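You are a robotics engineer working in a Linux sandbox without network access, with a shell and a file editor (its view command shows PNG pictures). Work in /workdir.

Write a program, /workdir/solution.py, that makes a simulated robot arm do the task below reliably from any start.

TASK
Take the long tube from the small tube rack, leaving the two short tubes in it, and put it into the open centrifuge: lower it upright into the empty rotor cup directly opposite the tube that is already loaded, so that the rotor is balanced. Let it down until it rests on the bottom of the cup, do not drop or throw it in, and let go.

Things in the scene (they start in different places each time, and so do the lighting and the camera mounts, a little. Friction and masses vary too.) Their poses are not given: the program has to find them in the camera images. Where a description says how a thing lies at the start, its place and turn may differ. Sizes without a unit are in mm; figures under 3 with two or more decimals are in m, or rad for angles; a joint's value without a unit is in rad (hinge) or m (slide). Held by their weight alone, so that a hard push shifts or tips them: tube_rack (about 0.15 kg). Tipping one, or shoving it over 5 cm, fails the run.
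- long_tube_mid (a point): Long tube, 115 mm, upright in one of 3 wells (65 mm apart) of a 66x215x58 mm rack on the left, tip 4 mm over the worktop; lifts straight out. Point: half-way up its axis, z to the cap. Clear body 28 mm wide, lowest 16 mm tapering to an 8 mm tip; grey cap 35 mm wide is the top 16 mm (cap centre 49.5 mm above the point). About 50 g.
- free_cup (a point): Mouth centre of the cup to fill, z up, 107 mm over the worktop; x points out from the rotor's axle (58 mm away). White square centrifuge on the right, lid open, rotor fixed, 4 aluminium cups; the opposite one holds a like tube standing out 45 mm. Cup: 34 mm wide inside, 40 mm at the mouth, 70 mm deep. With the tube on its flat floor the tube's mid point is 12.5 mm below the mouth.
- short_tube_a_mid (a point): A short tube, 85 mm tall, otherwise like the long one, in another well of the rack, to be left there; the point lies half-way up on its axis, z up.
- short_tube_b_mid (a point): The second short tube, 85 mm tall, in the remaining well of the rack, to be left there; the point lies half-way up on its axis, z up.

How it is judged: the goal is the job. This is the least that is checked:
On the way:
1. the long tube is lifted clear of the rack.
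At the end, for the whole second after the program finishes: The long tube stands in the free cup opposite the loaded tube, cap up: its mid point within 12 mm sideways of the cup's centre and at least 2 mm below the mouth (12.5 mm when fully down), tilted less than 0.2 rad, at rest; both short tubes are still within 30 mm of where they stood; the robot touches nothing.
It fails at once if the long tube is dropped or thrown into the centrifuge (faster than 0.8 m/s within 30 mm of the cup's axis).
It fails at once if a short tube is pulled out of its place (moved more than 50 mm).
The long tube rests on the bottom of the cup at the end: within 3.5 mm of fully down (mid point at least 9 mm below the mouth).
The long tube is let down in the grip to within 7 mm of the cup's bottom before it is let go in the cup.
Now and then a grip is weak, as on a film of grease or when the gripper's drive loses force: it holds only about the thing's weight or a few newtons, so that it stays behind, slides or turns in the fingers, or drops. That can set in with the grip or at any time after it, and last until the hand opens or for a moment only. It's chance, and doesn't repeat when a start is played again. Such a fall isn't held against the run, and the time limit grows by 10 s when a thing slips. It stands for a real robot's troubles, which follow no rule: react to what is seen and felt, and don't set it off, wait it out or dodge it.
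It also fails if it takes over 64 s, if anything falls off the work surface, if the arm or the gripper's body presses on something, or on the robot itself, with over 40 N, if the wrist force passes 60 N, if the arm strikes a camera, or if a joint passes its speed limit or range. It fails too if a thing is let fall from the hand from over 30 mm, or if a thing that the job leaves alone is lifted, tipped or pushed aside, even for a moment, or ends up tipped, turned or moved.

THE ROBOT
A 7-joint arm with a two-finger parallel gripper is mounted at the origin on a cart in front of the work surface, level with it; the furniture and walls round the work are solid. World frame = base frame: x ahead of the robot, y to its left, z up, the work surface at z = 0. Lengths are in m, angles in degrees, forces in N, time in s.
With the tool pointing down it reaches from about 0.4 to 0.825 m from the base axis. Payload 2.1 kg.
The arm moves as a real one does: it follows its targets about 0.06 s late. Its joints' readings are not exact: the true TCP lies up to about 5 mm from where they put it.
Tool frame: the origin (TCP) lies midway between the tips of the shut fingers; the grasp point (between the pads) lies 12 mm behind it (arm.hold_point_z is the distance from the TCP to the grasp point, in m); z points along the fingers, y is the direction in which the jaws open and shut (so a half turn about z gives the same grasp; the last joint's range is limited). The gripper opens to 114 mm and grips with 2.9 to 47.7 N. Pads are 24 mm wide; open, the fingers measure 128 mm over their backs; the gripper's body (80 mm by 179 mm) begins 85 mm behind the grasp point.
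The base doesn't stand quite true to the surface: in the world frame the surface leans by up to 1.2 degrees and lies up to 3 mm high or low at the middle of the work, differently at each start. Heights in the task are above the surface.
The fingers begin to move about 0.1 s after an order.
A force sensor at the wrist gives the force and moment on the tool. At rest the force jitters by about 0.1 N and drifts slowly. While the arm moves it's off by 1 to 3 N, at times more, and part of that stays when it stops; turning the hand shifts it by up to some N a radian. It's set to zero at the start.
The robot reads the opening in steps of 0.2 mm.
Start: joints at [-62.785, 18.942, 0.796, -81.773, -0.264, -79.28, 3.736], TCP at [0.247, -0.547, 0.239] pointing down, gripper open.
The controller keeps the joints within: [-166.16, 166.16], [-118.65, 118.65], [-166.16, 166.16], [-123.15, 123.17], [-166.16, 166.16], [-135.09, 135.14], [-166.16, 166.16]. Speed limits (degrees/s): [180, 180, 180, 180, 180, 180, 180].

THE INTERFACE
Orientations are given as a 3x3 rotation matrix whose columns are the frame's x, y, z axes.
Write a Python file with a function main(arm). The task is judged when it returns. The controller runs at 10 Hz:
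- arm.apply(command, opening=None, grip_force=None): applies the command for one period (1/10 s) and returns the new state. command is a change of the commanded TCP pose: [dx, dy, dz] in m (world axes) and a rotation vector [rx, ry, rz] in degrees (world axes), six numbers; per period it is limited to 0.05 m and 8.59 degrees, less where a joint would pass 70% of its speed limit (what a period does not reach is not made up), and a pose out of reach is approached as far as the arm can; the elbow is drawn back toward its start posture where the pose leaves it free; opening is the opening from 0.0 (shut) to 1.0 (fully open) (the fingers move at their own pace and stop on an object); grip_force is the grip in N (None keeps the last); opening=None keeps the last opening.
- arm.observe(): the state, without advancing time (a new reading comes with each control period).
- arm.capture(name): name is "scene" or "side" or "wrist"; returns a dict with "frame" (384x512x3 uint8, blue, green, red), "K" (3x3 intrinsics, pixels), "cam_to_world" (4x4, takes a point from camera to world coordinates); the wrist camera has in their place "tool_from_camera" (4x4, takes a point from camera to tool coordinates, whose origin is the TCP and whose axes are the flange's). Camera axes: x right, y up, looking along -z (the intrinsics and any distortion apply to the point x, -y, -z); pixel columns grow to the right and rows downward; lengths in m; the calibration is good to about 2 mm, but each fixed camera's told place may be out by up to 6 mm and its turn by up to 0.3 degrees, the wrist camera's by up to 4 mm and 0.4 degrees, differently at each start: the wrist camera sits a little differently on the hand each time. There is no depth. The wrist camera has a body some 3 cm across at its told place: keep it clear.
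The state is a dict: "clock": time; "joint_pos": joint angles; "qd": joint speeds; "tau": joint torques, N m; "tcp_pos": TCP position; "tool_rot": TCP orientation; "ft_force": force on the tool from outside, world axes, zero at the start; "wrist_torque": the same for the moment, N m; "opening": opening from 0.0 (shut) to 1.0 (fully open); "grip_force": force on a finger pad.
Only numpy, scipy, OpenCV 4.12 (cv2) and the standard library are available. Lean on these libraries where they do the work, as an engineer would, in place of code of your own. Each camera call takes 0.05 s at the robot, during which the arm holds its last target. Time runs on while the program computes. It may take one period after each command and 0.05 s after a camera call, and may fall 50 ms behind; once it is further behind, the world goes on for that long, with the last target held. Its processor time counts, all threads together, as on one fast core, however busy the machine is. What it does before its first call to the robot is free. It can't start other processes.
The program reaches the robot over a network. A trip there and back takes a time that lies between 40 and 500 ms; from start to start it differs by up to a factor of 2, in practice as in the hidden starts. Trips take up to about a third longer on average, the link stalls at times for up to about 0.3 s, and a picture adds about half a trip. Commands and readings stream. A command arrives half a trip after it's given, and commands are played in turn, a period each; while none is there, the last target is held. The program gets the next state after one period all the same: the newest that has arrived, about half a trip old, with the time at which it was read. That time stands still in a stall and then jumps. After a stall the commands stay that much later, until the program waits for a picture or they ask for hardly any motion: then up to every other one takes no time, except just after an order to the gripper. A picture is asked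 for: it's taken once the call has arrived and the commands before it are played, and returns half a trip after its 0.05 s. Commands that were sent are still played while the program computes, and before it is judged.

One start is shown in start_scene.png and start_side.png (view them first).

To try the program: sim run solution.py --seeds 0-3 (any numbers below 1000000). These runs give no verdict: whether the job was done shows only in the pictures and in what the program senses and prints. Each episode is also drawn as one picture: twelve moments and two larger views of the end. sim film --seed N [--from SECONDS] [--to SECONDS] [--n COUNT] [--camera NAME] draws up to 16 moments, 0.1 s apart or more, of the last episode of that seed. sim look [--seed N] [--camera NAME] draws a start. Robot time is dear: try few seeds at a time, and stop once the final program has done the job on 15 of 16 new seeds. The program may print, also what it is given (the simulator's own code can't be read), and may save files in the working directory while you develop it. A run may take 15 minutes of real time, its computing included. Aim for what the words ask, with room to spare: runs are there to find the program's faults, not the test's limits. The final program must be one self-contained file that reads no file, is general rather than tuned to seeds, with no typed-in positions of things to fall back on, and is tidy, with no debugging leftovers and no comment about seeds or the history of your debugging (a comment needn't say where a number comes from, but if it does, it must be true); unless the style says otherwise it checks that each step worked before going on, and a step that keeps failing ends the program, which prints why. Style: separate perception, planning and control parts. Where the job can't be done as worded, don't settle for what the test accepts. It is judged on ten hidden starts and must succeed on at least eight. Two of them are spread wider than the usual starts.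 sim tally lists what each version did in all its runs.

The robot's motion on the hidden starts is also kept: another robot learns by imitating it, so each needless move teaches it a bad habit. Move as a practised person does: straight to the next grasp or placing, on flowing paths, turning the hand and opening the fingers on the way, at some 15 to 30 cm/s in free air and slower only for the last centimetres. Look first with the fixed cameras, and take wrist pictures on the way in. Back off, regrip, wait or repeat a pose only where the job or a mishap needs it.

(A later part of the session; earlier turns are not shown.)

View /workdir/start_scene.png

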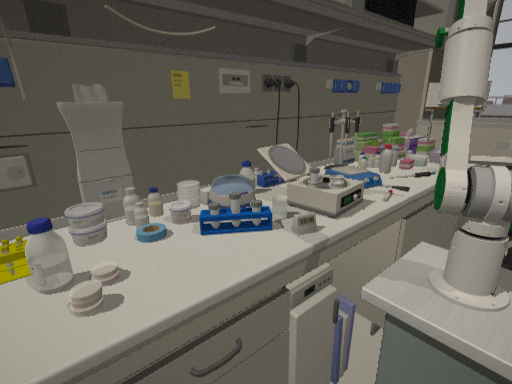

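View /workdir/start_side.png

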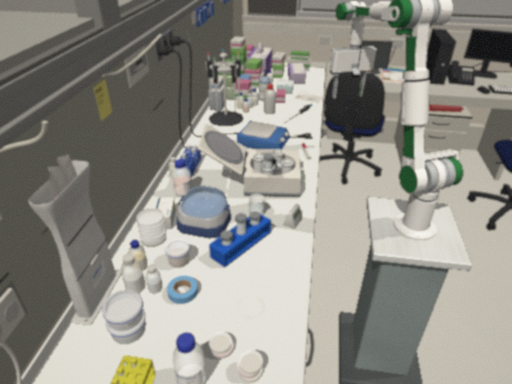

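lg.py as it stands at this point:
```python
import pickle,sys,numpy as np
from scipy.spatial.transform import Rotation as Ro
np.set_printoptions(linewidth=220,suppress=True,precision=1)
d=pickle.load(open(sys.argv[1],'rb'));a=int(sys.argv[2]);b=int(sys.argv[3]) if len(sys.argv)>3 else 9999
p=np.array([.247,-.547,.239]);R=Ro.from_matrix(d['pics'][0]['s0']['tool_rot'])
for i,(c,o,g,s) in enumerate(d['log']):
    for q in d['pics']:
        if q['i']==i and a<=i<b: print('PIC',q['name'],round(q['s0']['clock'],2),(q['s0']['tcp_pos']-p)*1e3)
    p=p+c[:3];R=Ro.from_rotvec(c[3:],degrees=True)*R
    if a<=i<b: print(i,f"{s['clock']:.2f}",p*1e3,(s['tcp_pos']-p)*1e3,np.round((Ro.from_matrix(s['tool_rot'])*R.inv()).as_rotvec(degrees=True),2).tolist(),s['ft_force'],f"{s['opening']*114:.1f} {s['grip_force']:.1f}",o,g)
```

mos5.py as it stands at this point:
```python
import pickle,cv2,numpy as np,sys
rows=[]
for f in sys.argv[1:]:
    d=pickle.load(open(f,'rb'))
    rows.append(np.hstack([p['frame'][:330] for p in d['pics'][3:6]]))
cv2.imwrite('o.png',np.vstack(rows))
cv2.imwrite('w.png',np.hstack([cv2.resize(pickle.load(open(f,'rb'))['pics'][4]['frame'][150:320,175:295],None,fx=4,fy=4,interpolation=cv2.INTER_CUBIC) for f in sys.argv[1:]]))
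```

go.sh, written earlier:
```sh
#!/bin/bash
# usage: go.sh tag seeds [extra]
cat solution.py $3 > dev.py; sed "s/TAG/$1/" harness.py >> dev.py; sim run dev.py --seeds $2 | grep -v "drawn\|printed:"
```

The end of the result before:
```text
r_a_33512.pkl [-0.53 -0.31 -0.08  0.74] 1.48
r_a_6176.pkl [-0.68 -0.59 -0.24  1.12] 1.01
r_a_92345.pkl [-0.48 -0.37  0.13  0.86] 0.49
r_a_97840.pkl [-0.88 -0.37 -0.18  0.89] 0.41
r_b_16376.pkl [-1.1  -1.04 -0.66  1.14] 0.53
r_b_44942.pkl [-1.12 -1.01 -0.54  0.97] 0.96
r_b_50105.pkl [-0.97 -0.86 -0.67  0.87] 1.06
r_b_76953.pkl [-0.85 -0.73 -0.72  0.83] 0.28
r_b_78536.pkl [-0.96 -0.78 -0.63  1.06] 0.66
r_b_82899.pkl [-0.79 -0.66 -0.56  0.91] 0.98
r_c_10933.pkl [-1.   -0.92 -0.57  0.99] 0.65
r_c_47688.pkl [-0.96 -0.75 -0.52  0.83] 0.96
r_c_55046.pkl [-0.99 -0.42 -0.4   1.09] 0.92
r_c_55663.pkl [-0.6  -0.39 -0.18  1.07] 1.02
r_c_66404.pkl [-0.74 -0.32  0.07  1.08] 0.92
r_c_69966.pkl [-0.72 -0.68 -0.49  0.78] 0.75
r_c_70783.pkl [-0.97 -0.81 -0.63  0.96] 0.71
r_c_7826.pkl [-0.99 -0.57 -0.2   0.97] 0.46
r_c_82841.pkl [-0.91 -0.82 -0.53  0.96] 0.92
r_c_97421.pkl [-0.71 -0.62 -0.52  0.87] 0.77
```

```bash
cd /workdir; ./go.sh d 22-33 | grep -v "find_rack\|centrifuge \[" | cut -c1-170
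```

```text
seed 22: ran (17.94 s, 0.63 s of it while the program computed)
  peaks (forces smoothed over 0.04 s; joint_speed as a share of its limit): {'wrist_N': 4.72, 'joint_speed': 0.2}
    racked [0.54, 0.11, -0.0018, 1.8264] 1.4625 [0.2514, 0.4162, 0.0] 1.3827 0.8213
    grasped [1.4225, -1.9054, -27.7089] 0.0347
    held [1.4225, -0.0, -27.7089] [2.2604, 0.4618, 2.1856] 1.5816 [-0.4071, 0.4201] 0.76
    rotor [0.5462, -0.2413, 0.1044, 0.1854] 1.2294
    load [-1.0455, -0.7137, 0.4528, -0.7742]
    touch 1 [-0.1413, -0.1964, -0.3849] [-0.3591, -0.0656, 2.6947]
    final 0.8735
    Done: the long tube stands in the cup opposite the loaded tube.
    saved data/r_d_47337.pkl
seed 23: ran (20.22 s, 0.69 s of it while the program computed)
  peaks (forces smoothed over 0.04 s; joint_speed as a share of its limit): {'wrist_N': 9.71, 'joint_speed': 0.21}
    racked [0.455, 0.273, -0.0002, 1.5699] 1.3617 [0.0008, 0.1814, 0.0] 1.4209 0.831
    grasped [-0.2154, -2.1688, -27.59] 0.0347
    held [-0.2154, -0.0, -27.59] [1.4189, 0.4613, 3.207] 1.4536 [-1.2676, 1.5786] 0.6359
    rotor [0.5004, -0.1472, 0.1101, 0.296] 1.1893
    load [-0.7905, -0.3614, 0.5191, -0.6732]
    touch 1 [-0.1334, -0.2882, -1.9479] [-0.0054, -0.0963, 4.4424]
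    final 0.9739
    Done: the long tube stands in the cup opposite the loaded tube.
    saved data/r_d_14415.pkl
seed 24: ran (16.77 s, 0.59 s of it while the program computed)
  peaks (forces smoothed over 0.04 s; joint_speed as a share of its limit): {'wrist_N': 5.63, 'joint_speed': 0.21}
    racked [0.5222, 0.195, -0.0008, 1.7915] 1.2137 [-0.2467, -0.7363, 0.0] 1.3015 0.9665
    grasped [0.367, -1.7553, -27.5611] 0.0347
    held [0.367, -0.0, -27.5611] [-0.4906, -0.027, -0.6798] 1.5224 [-0.9943, 1.5969] 0.8383
    rotor [0.4848, -0.1956, 0.1005, 1.3316] 1.2269
    load [-0.7789, -1.0472, 0.965, -0.9037]
    touch 1 [-0.1052, -0.2282, 1.5897] [-0.549, -0.1441, 3.1208]
    final 0.9843
    Done: the long tube stands in the cup opposite the loaded tube.
    saved data/r_d_68699.pkl
seed 25: ran (18.59 s, 0.49 s of it while the program computed)
  peaks (forces smoothed over 0.04 s; joint_speed as a share of its limit): {'wrist_N': 6.73, 'joint_speed': 0.21}
    racked [0.5428, 0.2193, -0.0023, 1.3819] 1.3353 [0.3301, -0.3965, 0.0] 1.3877 0.7767
    grasped [2.1575, -1.7505, -27.6275] 0.0347
    held [2.1575, -0.0, -27.6275] [0.6769, 0.3606, 2.8253] 1.5282 [-3.1094, 0.183] 0.6613
    rotor [0.6125, -0.2342, 0.1055, 1.0588] 1.2897
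    load [-0.6501, -0.4571, 0.934, -0.6484]
    touch 1 [-0.0087, -0.4237, 1.9512] [-0.8092, 0.4994, 3.1567]
    final 1.0402
    Done: the long tube stands in the cup opposite the loaded tube.
    saved data/r_d_78117.pkl
seed 26: ran (20.18 s, 0.54 s of it while the program computed)
  peaks (forces smoothed over 0.04 s; joint_speed as a share of its limit): {'wrist_N': 1.09, 'joint_speed': 0.2}
    racked [0.558, 0.3168, -0.0069, 1.9948] 1.4347 [-0.247, 0.34, 0.0] 1.3728 0.8937
    grasped [0.9995, -1.7787, -27.6636] 0.0347
    held [0.9995, -0.0, -27.6636] [-0.5124, 1.0433, 3.4149] 1.6385 [0.5278, 0.1939] 0.8929
    rotor [0.4707, -0.251, 0.1018, 1.2382] 1.0474
    load [-0.6393, -0.3325, -0.8136, 0.8973]
    touch 0 [-0.2566, 0.047, -6.5621] [-0.5152, 0.4897, 1.2446]
    final 0.6299
    Done: the long tube stands in the cup opposite the loaded tube.
    saved data/r_d_82019.pkl
seed 27: ran (19.22 s, 0.51 s of it while the program computed)
  peaks (forces smoothed over 0.04 s; joint_speed as a share of its limit): {'wrist_N': 9.05, 'joint_speed': 0.28}
    racked [0.5031, 0.3256, 0.0029, 1.2569] 1.0256 [0.0625, -0.1875, 0.0] 1.3521 0.8693
    grasped [1.3977, -2.2792, -27.6542] 0.0347
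    held [1.3977, -0.0, -27.6542] [-1.3057, -0.1581, -0.2024] 1.6509 [-0.8934, 1.2547] 0.867
    rotor [0.5277, -0.2734, 0.1016, 0.5937] 1.0082
    load [-0.5962, 0.7489, -0.7108, -0.5352]
    touch 1 [-0.3068, -0.185, 1.7099] [0.1357, -0.6103, 5.3799]
    final 1.2747
    Done: the long tube stands in the cup opposite the loaded tube.
    saved data/r_d_48541.pkl
seed 28: ran (18.33 s, 0.72 s of it while the program computed)
  peaks (forces smoothed over 0.04 s; joint_speed as a share of its limit): {'wrist_N': 6.33, 'joint_speed': 0.24}
    racked [0.4575, 0.2566, 0.0, 0.989] 1.3071 [-0.251, -0.4782, 0.0] 1.3079 0.8488
    grasped [1.3717, -2.4846, -27.5669] 0.0347
    held [1.3717, -0.0, -27.5669] [-1.5245, -0.0125, -1.6706] 1.3991 [-0.4827, 1.2308] 0.8537
    rotor [0.6172, -0.2167, 0.1071, 0.5348] 1.2093
    load [-0.8062, -0.7156, 0.7504, -0.7101]
    touch 1 [-0.2369, -0.3039, 1.9455] [-0.079, -0.1893, 3.936]
    final 0.8407
    Done: the long tube stands in the cup opposite the loaded tube.
    saved data/r_d_47224.pkl
seed 29: ran (18.05 s, 0.53 s of it while the program computed)
  peaks (forces smoothed over 0.04 s; joint_speed as a share of its limit): {'wrist_N': 7.12, 'joint_speed': 0.22}
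    racked [0.4388, 0.2725, -0.0055, 1.6553] 1.43 [0.2294, 0.5592, 0.0] 1.317 0.7398
    grasped [-0.0872, -1.5647, -27.3889] 0.0347
    held [-0.0872, -0.0, -27.3889] [-1.3276, 0.5249, -1.2693] 1.6291 [0.8124, 1.1896] 0.6717
    rotor [0.5041, -0.167, 0.1099, 1.4252] 1.1473
    load [-0.7141, 1.1282, -0.4585, -0.9834]
    touch 1 [-0.1473, -0.2658, 1.4079] [-0.5006, 0.0959, 4.5631]
    final 1.0887
    Done: the long tube stands in the cup opposite the loaded tube.
    saved data/r_d_57870.pkl
seed 30: ran (18.23 s, 0.57 s of it while the program computed)
  peaks (forces smoothed over 0.04 s; joint_speed as a share of its limit): {'wrist_N': 8.44, 'joint_speed': 0.25}
    racked [0.4127, 0.2221, -0.0065, 1.6469] 1.2935 [-0.4175, -0.1548, 0.0] 1.4125 0.8606
    grasped [-0.279, -1.8671, -27.4805] 0.0347
    held [-0.279, -0.0, -27.4805] [-0.5196, 0.8649, -2.4058] 1.5006 [-1.2617, 1.626] 0.6362
    rotor [0.487, -0.2256, 0.1064, 0.6005] 1.1716
    load [1.1752, -0.1363, -0.2701, -0.5505]
    touch 1 [-0.3227, -0.1449, 2.125] [-0.6669, 1.3551, 6.1523]
    final 1.026
    Done: the long tube stands in the cup opposite the loaded tube.
    saved data/r_d_33332.pkl
seed 31: ran (18.62 s, 0.66 s of it while the program computed)
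  peaks (forces smoothed over 0.04 s; joint_speed as a share of its limit): {'wrist_N': 8.07, 'joint_speed': 0.2}
    racked [0.5482, 0.2373, -0.0024, 1.7981] 1.2912 [-0.0736, -0.8848, 0.0] 1.3594 0.8543
    grasped [2.5816, -1.6706, -27.6289] 0.0347
    held [2.5816, -0.0, -27.6289] [-0.6683, 0.148, -3.2495] 1.4868 [0.5304, 1.3093] 0.4352
    rotor [0.5364, -0.1979, 0.1032, 0.7374] 1.2689
    load [-0.8401, -0.7811, 0.8314, -0.7486]
    touch 1 [-0.1002, -0.3291, 2.3127] [-0.1569, -0.168, 3.6121]
    final 0.8286
    Done: the long tube stands in the cup opposite the loaded tube.
    saved data/r_d_49393.pkl
seed 32: ran (19.33 s, 0.52 s of it while the program computed)
  peaks (forces smoothed over 0.04 s; joint_speed as a share of its limit): {'wrist_N': 6.35, 'joint_speed': 0.24}
    racked [0.4494, 0.2853, -0.0006, 1.1508] 1.3701 [-1.2685, -1.6906, 0.0] 1.2507 0.7267
    grasped [-0.3932, -1.4969, -27.4436] 0.0347
    held [-0.3932, -0.0, -27.4436] [-0.3653, -0.0488, 0.6637] 1.7145 [-1.896, 1.6247] 0.6506
    rotor [0.6412, -0.2245, 0.1066, 1.5156] 1.1781
    load [-0.5136, -0.5468, -0.8234, 0.8806]
    touch 1 [-0.1825, -0.1675, -0.1186] [0.5836, 0.2547, 3.8839]
    final 0.6969
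    Done: the long tube stands in the cup opposite the loaded tube.
    saved data/r_d_22277.pkl
seed 33: ran (17.96 s, 0.5 s of it while the program computed)
  peaks (forces smoothed over 0.04 s; joint_speed as a share of its limit): {'wrist_N': 6.51, 'joint_speed': 0.23}
    racked [0.5851, 0.2028, -0.0032, 1.0945] 1.3408 [0.7828, 0.1437, 0.0] 1.3976 0.8776
    grasped [0.1456, -1.9177, -27.6528] 0.0347
    held [0.1456, -0.0, -27.6528] [-0.4611, 0.3911, 0.1119] 1.7275 [-0.7315, 1.201] 0.6342
    rotor [0.5513, -0.1994, 0.1043, 0.2796] 1.2743
    load [-0.8694, 0.7562, -0.5114, -0.9108]
    touch 1 [-0.2275, -0.1911, 1.7385] [0.3423, 0.1245, 3.6831]
    final 0.7321
    Done: the long tube stands in the cup opposite the loaded tube.
    saved data/r_d_66378.pkl
12 run
```

```bash
cd /workdir; python3 lg.py data/r_d_82019.pkl 54 | cut -c1-150 | awk 'NR%2==0 || NR>60'; python3 mos5.py data/r_d_82019.pkl data/r_d_14415.pkl; ls -t pics | head -20; sim tally
```

View /workdir/o.png

```text
55 7.18 [557.8 317.2  86.1] [-0.3 -0.1  1.3] [-0.37, 0.18, -0.06] [ 0.1 -0.1  0. ] 58.0 0.0 0.0 11.0
57 7.38 [557.8 317.2  86.1] [-0.8 -0.2 -0.8] [-0.39, 0.2, -0.03] [0.2 0.  0.1] 58.0 0.0 None None
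59 7.58 [557.8 317.2  86.1] [-1.9 -0.4 -1.7] [-0.44, 0.3, 0.01] [0.2 0.1 0.1] 37.8 0.0 None None
61 7.78 [557.8 317.2  86.5] [-2.3  2.2 -1.8] [-0.3, 0.29, 0.21] [-0.1  0.5 -0.8] 34.7 11.0 None None
63 7.98 [557.8 317.2  91.4] [-1.6  2.4 -5.9] [-0.3, 0.18, 0.19] [ 0.2  0.6 -1.3] 34.7 7.6 None None
65 8.17 [557.8 317.2 106.4] [ -0.9   0.5 -18.9] [-0.4, 0.27, 0.01] [-0.2 -0.2 -0.8] 34.7 7.6 None None
67 8.36 [557.8 317.2 133.9] [ -0.1  -1.7 -37.3] [-0.5, 0.38, -0.18] [-0.4  0.6 -1.5] 34.7 7.6 None None
69 8.58 [557.7 317.  171.9] [ -0.2  -0.2 -46.5] [-0.4, 0.24, -0.09] [-0.7  0.3 -0.6] 34.7 7.6 None None
71 8.77 [556.3 311.  210.5] [  1.2   6.2 -52.1] [-0.37, 0.19, -0.05] [ 0.  -0.5 -1.8] 34.7 7.6 None None
73 8.98 [551.5 290.6 238.7] [  5.3  24.3 -37.2] [-0.25, 0.02, 0.07] [ 0.9  1.3 -0.6] 34.7 7.6 None None
75 9.17 [543.  254.7 255. ] [  9.5  48.5 -24.5] [-0.14, -0.07, 0.37] [ 0.3  2.4 -1.2] 34.7 7.6 None None
77 9.37 [531.2 205.2 260.8] [16.3 64.9 -8.2] [-0.13, -0.23, 0.11] [-0.1  0.  -0. ] 34.7 7.6 None None
79 9.58 [518.4 151.  263.2] [16.8 67.1 -1.9] [-0.27, -0.06, 0.1] [ 0.3  1.6 -0.6] 34.7 7.6 None None
81 9.78 [505.6  96.9 265.5] [16.5 66.6 -1.4] [-0.33, 0.02, 0.26] [-1.1  1.9  0.2] 34.7 7.6 None None
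83 9.98 [492.7  42.7 267.8] [15.2 65.2 -1.3] [-0.4, 0.24, 0.2] [ 0.6  1.7 -1. ] 34.7 7.6 None None
85 10.18 [479.9 -11.5 270.1] [15.4 67.  -1.4] [-0.39, 0.28, 0.14] [ 1.5 -0.7 -0.1] 34.7 7.6 None None
87 10.38 [467.1 -65.6 272.4] [15.2 65.  -1.3] [-0.36, 0.16, 0.14] [ 1.  -1.9 -0.5] 34.7 7.6 None None
89 10.58 [ 455.5 -114.6  274.5] [13.6 60.1 -1. ] [-0.35, 0.17, 0.14] [ 0.3 -0.5 -0.8] 34.7 7.6 None None
91 10.77 [ 447.2 -149.4  276. ] [ 9.9 47.6 -1.3] [-0.35, 0.19, 0.08] [-0.2 -0.6 -1.7] 34.7 7.6 None None
93 10.98 [ 442.6 -168.8  276.8] [ 1.4 22.  -0.4] [-0.37, 0.14, -0.3] [-0.5 -0.2 -1.2] 34.7 7.6 None None
95 11.18 [ 441.4 -173.9  277. ] [-1.8  6.5  0.2] [-0.31, 0.18, -0.28] [ 0.5  0.9 -1.4] 34.9 7.6 None None
PIC wrist 11.63 [ 0.3  0.5 -0.4]
98 11.86 [ 439.2 -178.9  275.3] [2.3 5.4 1.3] [-0.38, 0.08, 0.03] [-0.  -0.1 -1. ] 34.9 7.6 None None
100 12.21 [ 431.6 -196.4  268.6] [ 9.8 22.7  8. ] [-0.49, -0.08, -0.01] [ 0.1  0.4 -1.1] 34.9 7.6 None None
102 12.43 [ 422.1 -217.9  254.5] [17.9 36.8 21.2] [-0.67, -0.46, 0.11] [ 0.4  0.5 -0.6] 34.9 7.6 None None
104 12.62 [ 417.  -229.6  234.6] [13.9 29.6 32.3] [-0.61, -0.26, 0.11] [-0.1  0.  -0. ] 34.9 7.6 None None
106 12.82 [ 416.4 -231.1  212.4] [ 3.1  7.7 38.5] [-0.49, 0.04, -0.37] [-0.8  0.3 -0.7] 34.9 7.6 None None
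108 13.01 [ 416.4 -231.1  192.7] [-1.9 -2.1 39.3] [-0.43, 0.16, -0.5] [ 0.  -0.2 -0.6] 34.9 7.6 None None
110 13.22 [ 416.4 -231.1  176.8] [ 1.5  3.1 31.1] [-0.25, 0.13, 0.28] [ 1.7  2.1 -0.5] 34.9 7.6 None None
112 13.43 [ 416.4 -231.1  163. ] [-0.4 -0.1 26.1] [-0.36, 0.17, -0.07] [-0.1 -0.1 -0.6] 34.9 7.6 None None
113 13.53 [ 416.4 -231.1  156.3] [-0.4 -0.2 24.1] [-0.35, 0.16, -0.09] [0.2 0.3 0.1] 34.9 7.6 None None
114 13.62 [ 416.4 -231.1  149.8] [-0.4 -0.2 24.5] [-0.35, 0.16, -0.08] [ 0.4  0.  -1. ] 34.9 7.6 None None
115 13.73 [ 416.4 -231.1  143.9] [-0.3 -0.1 22.4] [-0.36, 0.15, -0.07] [-0.  -0.3 -1.5] 34.9 7.6 None None
116 13.82 [ 416.4 -231.1  138.6] [-0.3 -0.1 22. ] [-0.36, 0.15, -0.06] [ 0.2 -0.2 -0.6] 34.9 7.6 None None
117 13.93 [ 416.4 -231.1  134.3] [-0.3  0.  19.2] [-0.36, 0.16, -0.04] [ 0.8  0.2 -0.7] 34.9 7.6 None None
118 14.03 [ 416.4 -231.1  131. ] [-0.3  0.1 16.2] [-0.35, 0.16, -0.04] [-0.6  1.2 -1.1] 34.9 7.6 None None
119 14.13 [ 416.4 -231.1  128.8] [-0.3  0.1 12.3] [-0.36, 0.16, -0.04] [-0.2 -0.  -0.4] 34.9 7.6 None None
120 14.23 [ 416.4 -231.1  127.4] [-0.3  0.1  8.7] [-0.35, 0.17, -0.04] [ 0.4  1.  -0.8] 34.9 7.6 None None
121 14.33 [ 416.4 -231.1  126.8] [-0.3  0.1  5.5] [-0.35, 0.17, -0.04] [ 0.4  0.7 -0.9] 34.9 7.6 None None
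122 14.43 [ 416.4 -231.1  126.5] [-0.3  0.1  3. ] [-0.35, 0.16, -0.04] [-0.4  0.  -0.4] 34.9 7.6 None None
123 14.53 [ 416.4 -231.1  126. ] [-0.2  0.2  1.7] [-0.33, 0.15, -0.04] [-0.2  0.2 -0.9] 34.9 7.6 None None
124 14.62 [ 416.4 -231.1  125.5] [-0.2  0.3  1.1] [-0.32, 0.14, -0.03] [-0.  0. -1.] 34.9 7.6 None None
125 14.72 [ 416.4 -231.1  125. ] [-0.2  0.2  1.2] [-0.33, 0.15, -0.03] [ 0.1 -0.1 -0.6] 34.9 7.6 None None
126 14.83 [ 416.4 -231.1  124.5] [-0.2  0.1  1.3] [-0.34, 0.15, -0.04] [ 0.3 -0.6 -0.9] 34.9 7.6 None None
127 14.93 [ 416.4 -231.1  124. ] [-0.2  0.1  1.3] [-0.35, 0.15, -0.04] [ 0.1 -0.4 -0.9] 34.9 7.6 None None
128 15.03 [ 416.4 -231.1  123.5] [-0.2  0.1  1.4] [-0.35, 0.15, -0.04] [ 0.2 -0.3 -0.9] 34.9 7.6 None None
129 15.12 [ 416.4 -231.1  123. ] [-0.  -0.1  1.7] [-0.38, 0.12, -0.04] [-0.  -0.4  0.4] 34.9 7.6 None None
130 15.23 [ 416.4 -231.1  122.5] [-0.  -0.1  1.6] [-0.38, 0.12, -0.04] [0.2 0.  0.3] 34.9 7.6 None None
131 15.33 [ 416.4 -231.1  122. ] [-0.1 -0.1  1.6] [-0.37, 0.12, -0.05] [0.1 0.  0.2] 34.7 7.6 None None
132 15.43 [ 416.4 -231.1  121.5] [-0.2  0.   1.5] [-0.36, 0.13, -0.04] [-0.1  0.3  0.6] 34.7 7.6 None None
133 15.53 [ 416.4 -231.1  121. ] [-0.2  0.   1.4] [-0.36, 0.15, -0.04] [-0.1  0.3  0.6] 34.7 7.6 None None
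134 15.63 [ 416.4 -231.1  120.5] [-0.2  0.   1.4] [-0.36, 0.15, -0.04] [-0.1  0.6  0.6] 34.7 7.6 None None
135 15.72 [ 416.4 -231.1  120. ] [-0.2  0.   1.4] [-0.36, 0.15, -0.05] [-0.1  0.3  0.7] 34.7 7.6 None None
136 15.83 [ 416.4 -231.1  119.5] [-0.3  0.1  1.3] [-0.36, 0.16, -0.04] [-0.2  0.1  0.5] 34.7 7.6 None None
137 15.93 [ 416.4 -231.1  119. ] [-0.3  0.1  1.3] [-0.36, 0.16, -0.04] [-0.1  0.3  0.2] 34.7 7.6 None None
138 16.03 [ 416.4 -231.1  118.5] [-0.3  0.1  1.3] [-0.36, 0.16, -0.04] [0.1 0.6 0.2] 34.7 7.6 None None
139 16.13 [ 416.4 -231.1  118. ] [-0.2  0.   1.3] [-0.36, 0.15, -0.04] [0.  0.2 0.1] 34.7 7.6 None None
140 16.23 [ 416.4 -231.1  117.5] [-0.2  0.1  1.3] [-0.36, 0.15, -0.04] [0.3 0.  0.5] 34.5 7.6 None None
141 16.31 [ 416.4 -231.1  117. ] [-0.3  0.1  1.4] [-0.36, 0.16, -0.05] [0.4 0.1 0.7] 34.5 7.6 None None
142 16.43 [ 416.4 -231.1  116.5] [-0.3  0.1  1.4] [-0.36, 0.16, -0.04] [0.5 0.3 0.6] 34.5 7.6 None None
143 16.53 [ 416.4 -231.1  116. ] [-0.2  0.   1.3] [-0.36, 0.16, -0.04] [0.1 0.2 0.5] 34.5 7.6 None None
144 16.63 [ 416.4 -231.1  115.5] [-0.3  0.1  1.3] [-0.36, 0.16, -0.05] [0.  0.5 0.6] 34.3 7.6 None None
145 16.73 [ 416.4 -231.1  115. ] [-0.3  0.   1.3] [-0.36, 0.16, -0.04] [-0.2  0.3  0.3] 34.3 7.6 None None
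146 16.81 [ 416.4 -231.1  114.5] [-0.3  0.   1.4] [-0.36, 0.16, -0.04] [-0.4  0.3  0.4] 34.3 7.6 None None
147 16.93 [ 416.4 -231.1  114.5] [-0.3  0.   0.8] [-0.36, 0.16, -0.04] [-0.4  0.2  0.4] 34.2 7.6 0.5087719298245614 None
148 17.02 [ 416.4 -231.1  114.5] [-0.3  0.   0.4] [-0.36, 0.16, -0.04] [0.  0.1 1. ] 34.2 7.6 None None
149 17.12 [ 416.4 -231.1  114.5] [-0.3  0.1 -0.2] [-0.35, 0.16, -0.05] [ 0.4 -0.3 -0.5] 34.2 7.9 None None
150 17.23 [ 416.4 -231.1  114.5] [-0.3  0.1 -0.6] [-0.35, 0.17, -0.04] [-0.  -0.1  0.5] 34.2 7.6 None None
151 17.33 [ 416.4 -231.1  114.5] [-0.4  0.1 -0.7] [-0.35, 0.18, -0.04] [-0.  -0.  -0.3] 41.4 0.0 None None
152 17.43 [ 416.4 -231.1  116.3] [-0.4  0.1 -2.6] [-0.34, 0.19, -0.04] [ 0.1 -0.1 -0.3] 53.8 0.0 None None
153 17.53 [ 416.4 -231.1  121.6] [-0.4  0.1 -7.9] [-0.35, 0.2, -0.04] [ 0.  -0.1 -0.5] 57.4 0.0 None None
154 17.62 [ 416.4 -231.1  132.3] [ -0.4   0.1 -18.7] [-0.34, 0.21, -0.04] [-0.1  0.  -0.5] 58.0 0.0 None None
155 17.73 [ 416.4 -231.1  146.5] [ -0.5   0.1 -32.9] [-0.33, 0.25, -0.04] [-0.1 -0.2 -0.7] 58.0 0.0 None None
156 17.82 [ 416.4 -231.1  162.5] [ -2.5   1.1 -47.7] [-0.2, 0.51, -0.05] [-0.   0.5 -1.6] 58.0 0.0 None None
157 17.93 [ 416.4 -231.1  176.7] [ -3.1   1.3 -54.7] [-0.17, 0.6, -0.05] [-0.6  1.2 -1.7] 58.0 0.0 None None
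158 18.02 [ 416.4 -231.1  187.4] [ -1.4   0.6 -52.2] [-0.28, 0.35, -0.04] [-0.6 -0.2 -1.6] 58.0 0.0 None None
159 18.12 [ 416.4 -231.1  192.7] [ -1.    0.4 -42.1] [-0.31, 0.27, -0.04] [-0.1  0.5 -0.7] 58.0 0.0 None None
160 18.23 [ 416.4 -231.1  194.5] [ -0.7   0.2 -28.2] [-0.34, 0.2, -0.05] [-0.7 -0.5 -0.2] 58.0 0.0 None None
161 18.32 [ 416.4 -231.1  194.5] [ -0.5   0.1 -15.9] [-0.36, 0.17, -0.04] [-0.2 -0.2  0. ] 58.0 0.0 None None
film_49_33.png
film_49_32.png
film_49_31.png
film_49_30.png
film_49_29.png
film_49_28.png
film_49_27.png
film_49_26.png
film_49_25.png
film_49_24.png
film_49_23.png
film_49_22.png
film_37_21.png
film_37_20.png
film_37_19.png
film_37_18.png
film_37_17.png
film_37_16.png
film_37_15.png
film_37_14.png
version 1, grab.py: 12 runs, on seeds 0-11; peak wrist force 1 N, highest fall 0 mm, largest shift of a thing to be left alone 0 mm
version 2, survey.py: 5 runs, on seeds 0-2,10-11; peak wrist force 3 N, highest fall 0 mm, largest shift of a thing to be left alone 0 mm
version 3, v1.py: 4 runs, on seeds 0-3; peak wrist force 14 N, highest fall 0 mm, largest shift of a thing to be left alone 0 mm
version 4, dev.py: 6 runs, on seeds 4-9; peak wrist force 12 N, highest fall 0 mm, largest shift of a thing to be left alone 1 mm
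version 5, dev.py: 10 runs, on seeds 12-21; peak wrist force 10 N, highest fall 0 mm, largest shift of a thing to be left alone 0 mm
version 6, dev.py: 12 runs, on seeds 22-33; peak wrist force 10 N, highest fall 0 mm, largest shift of a thing to be left alone 0 mm
The program as it stands hasn't run.
```

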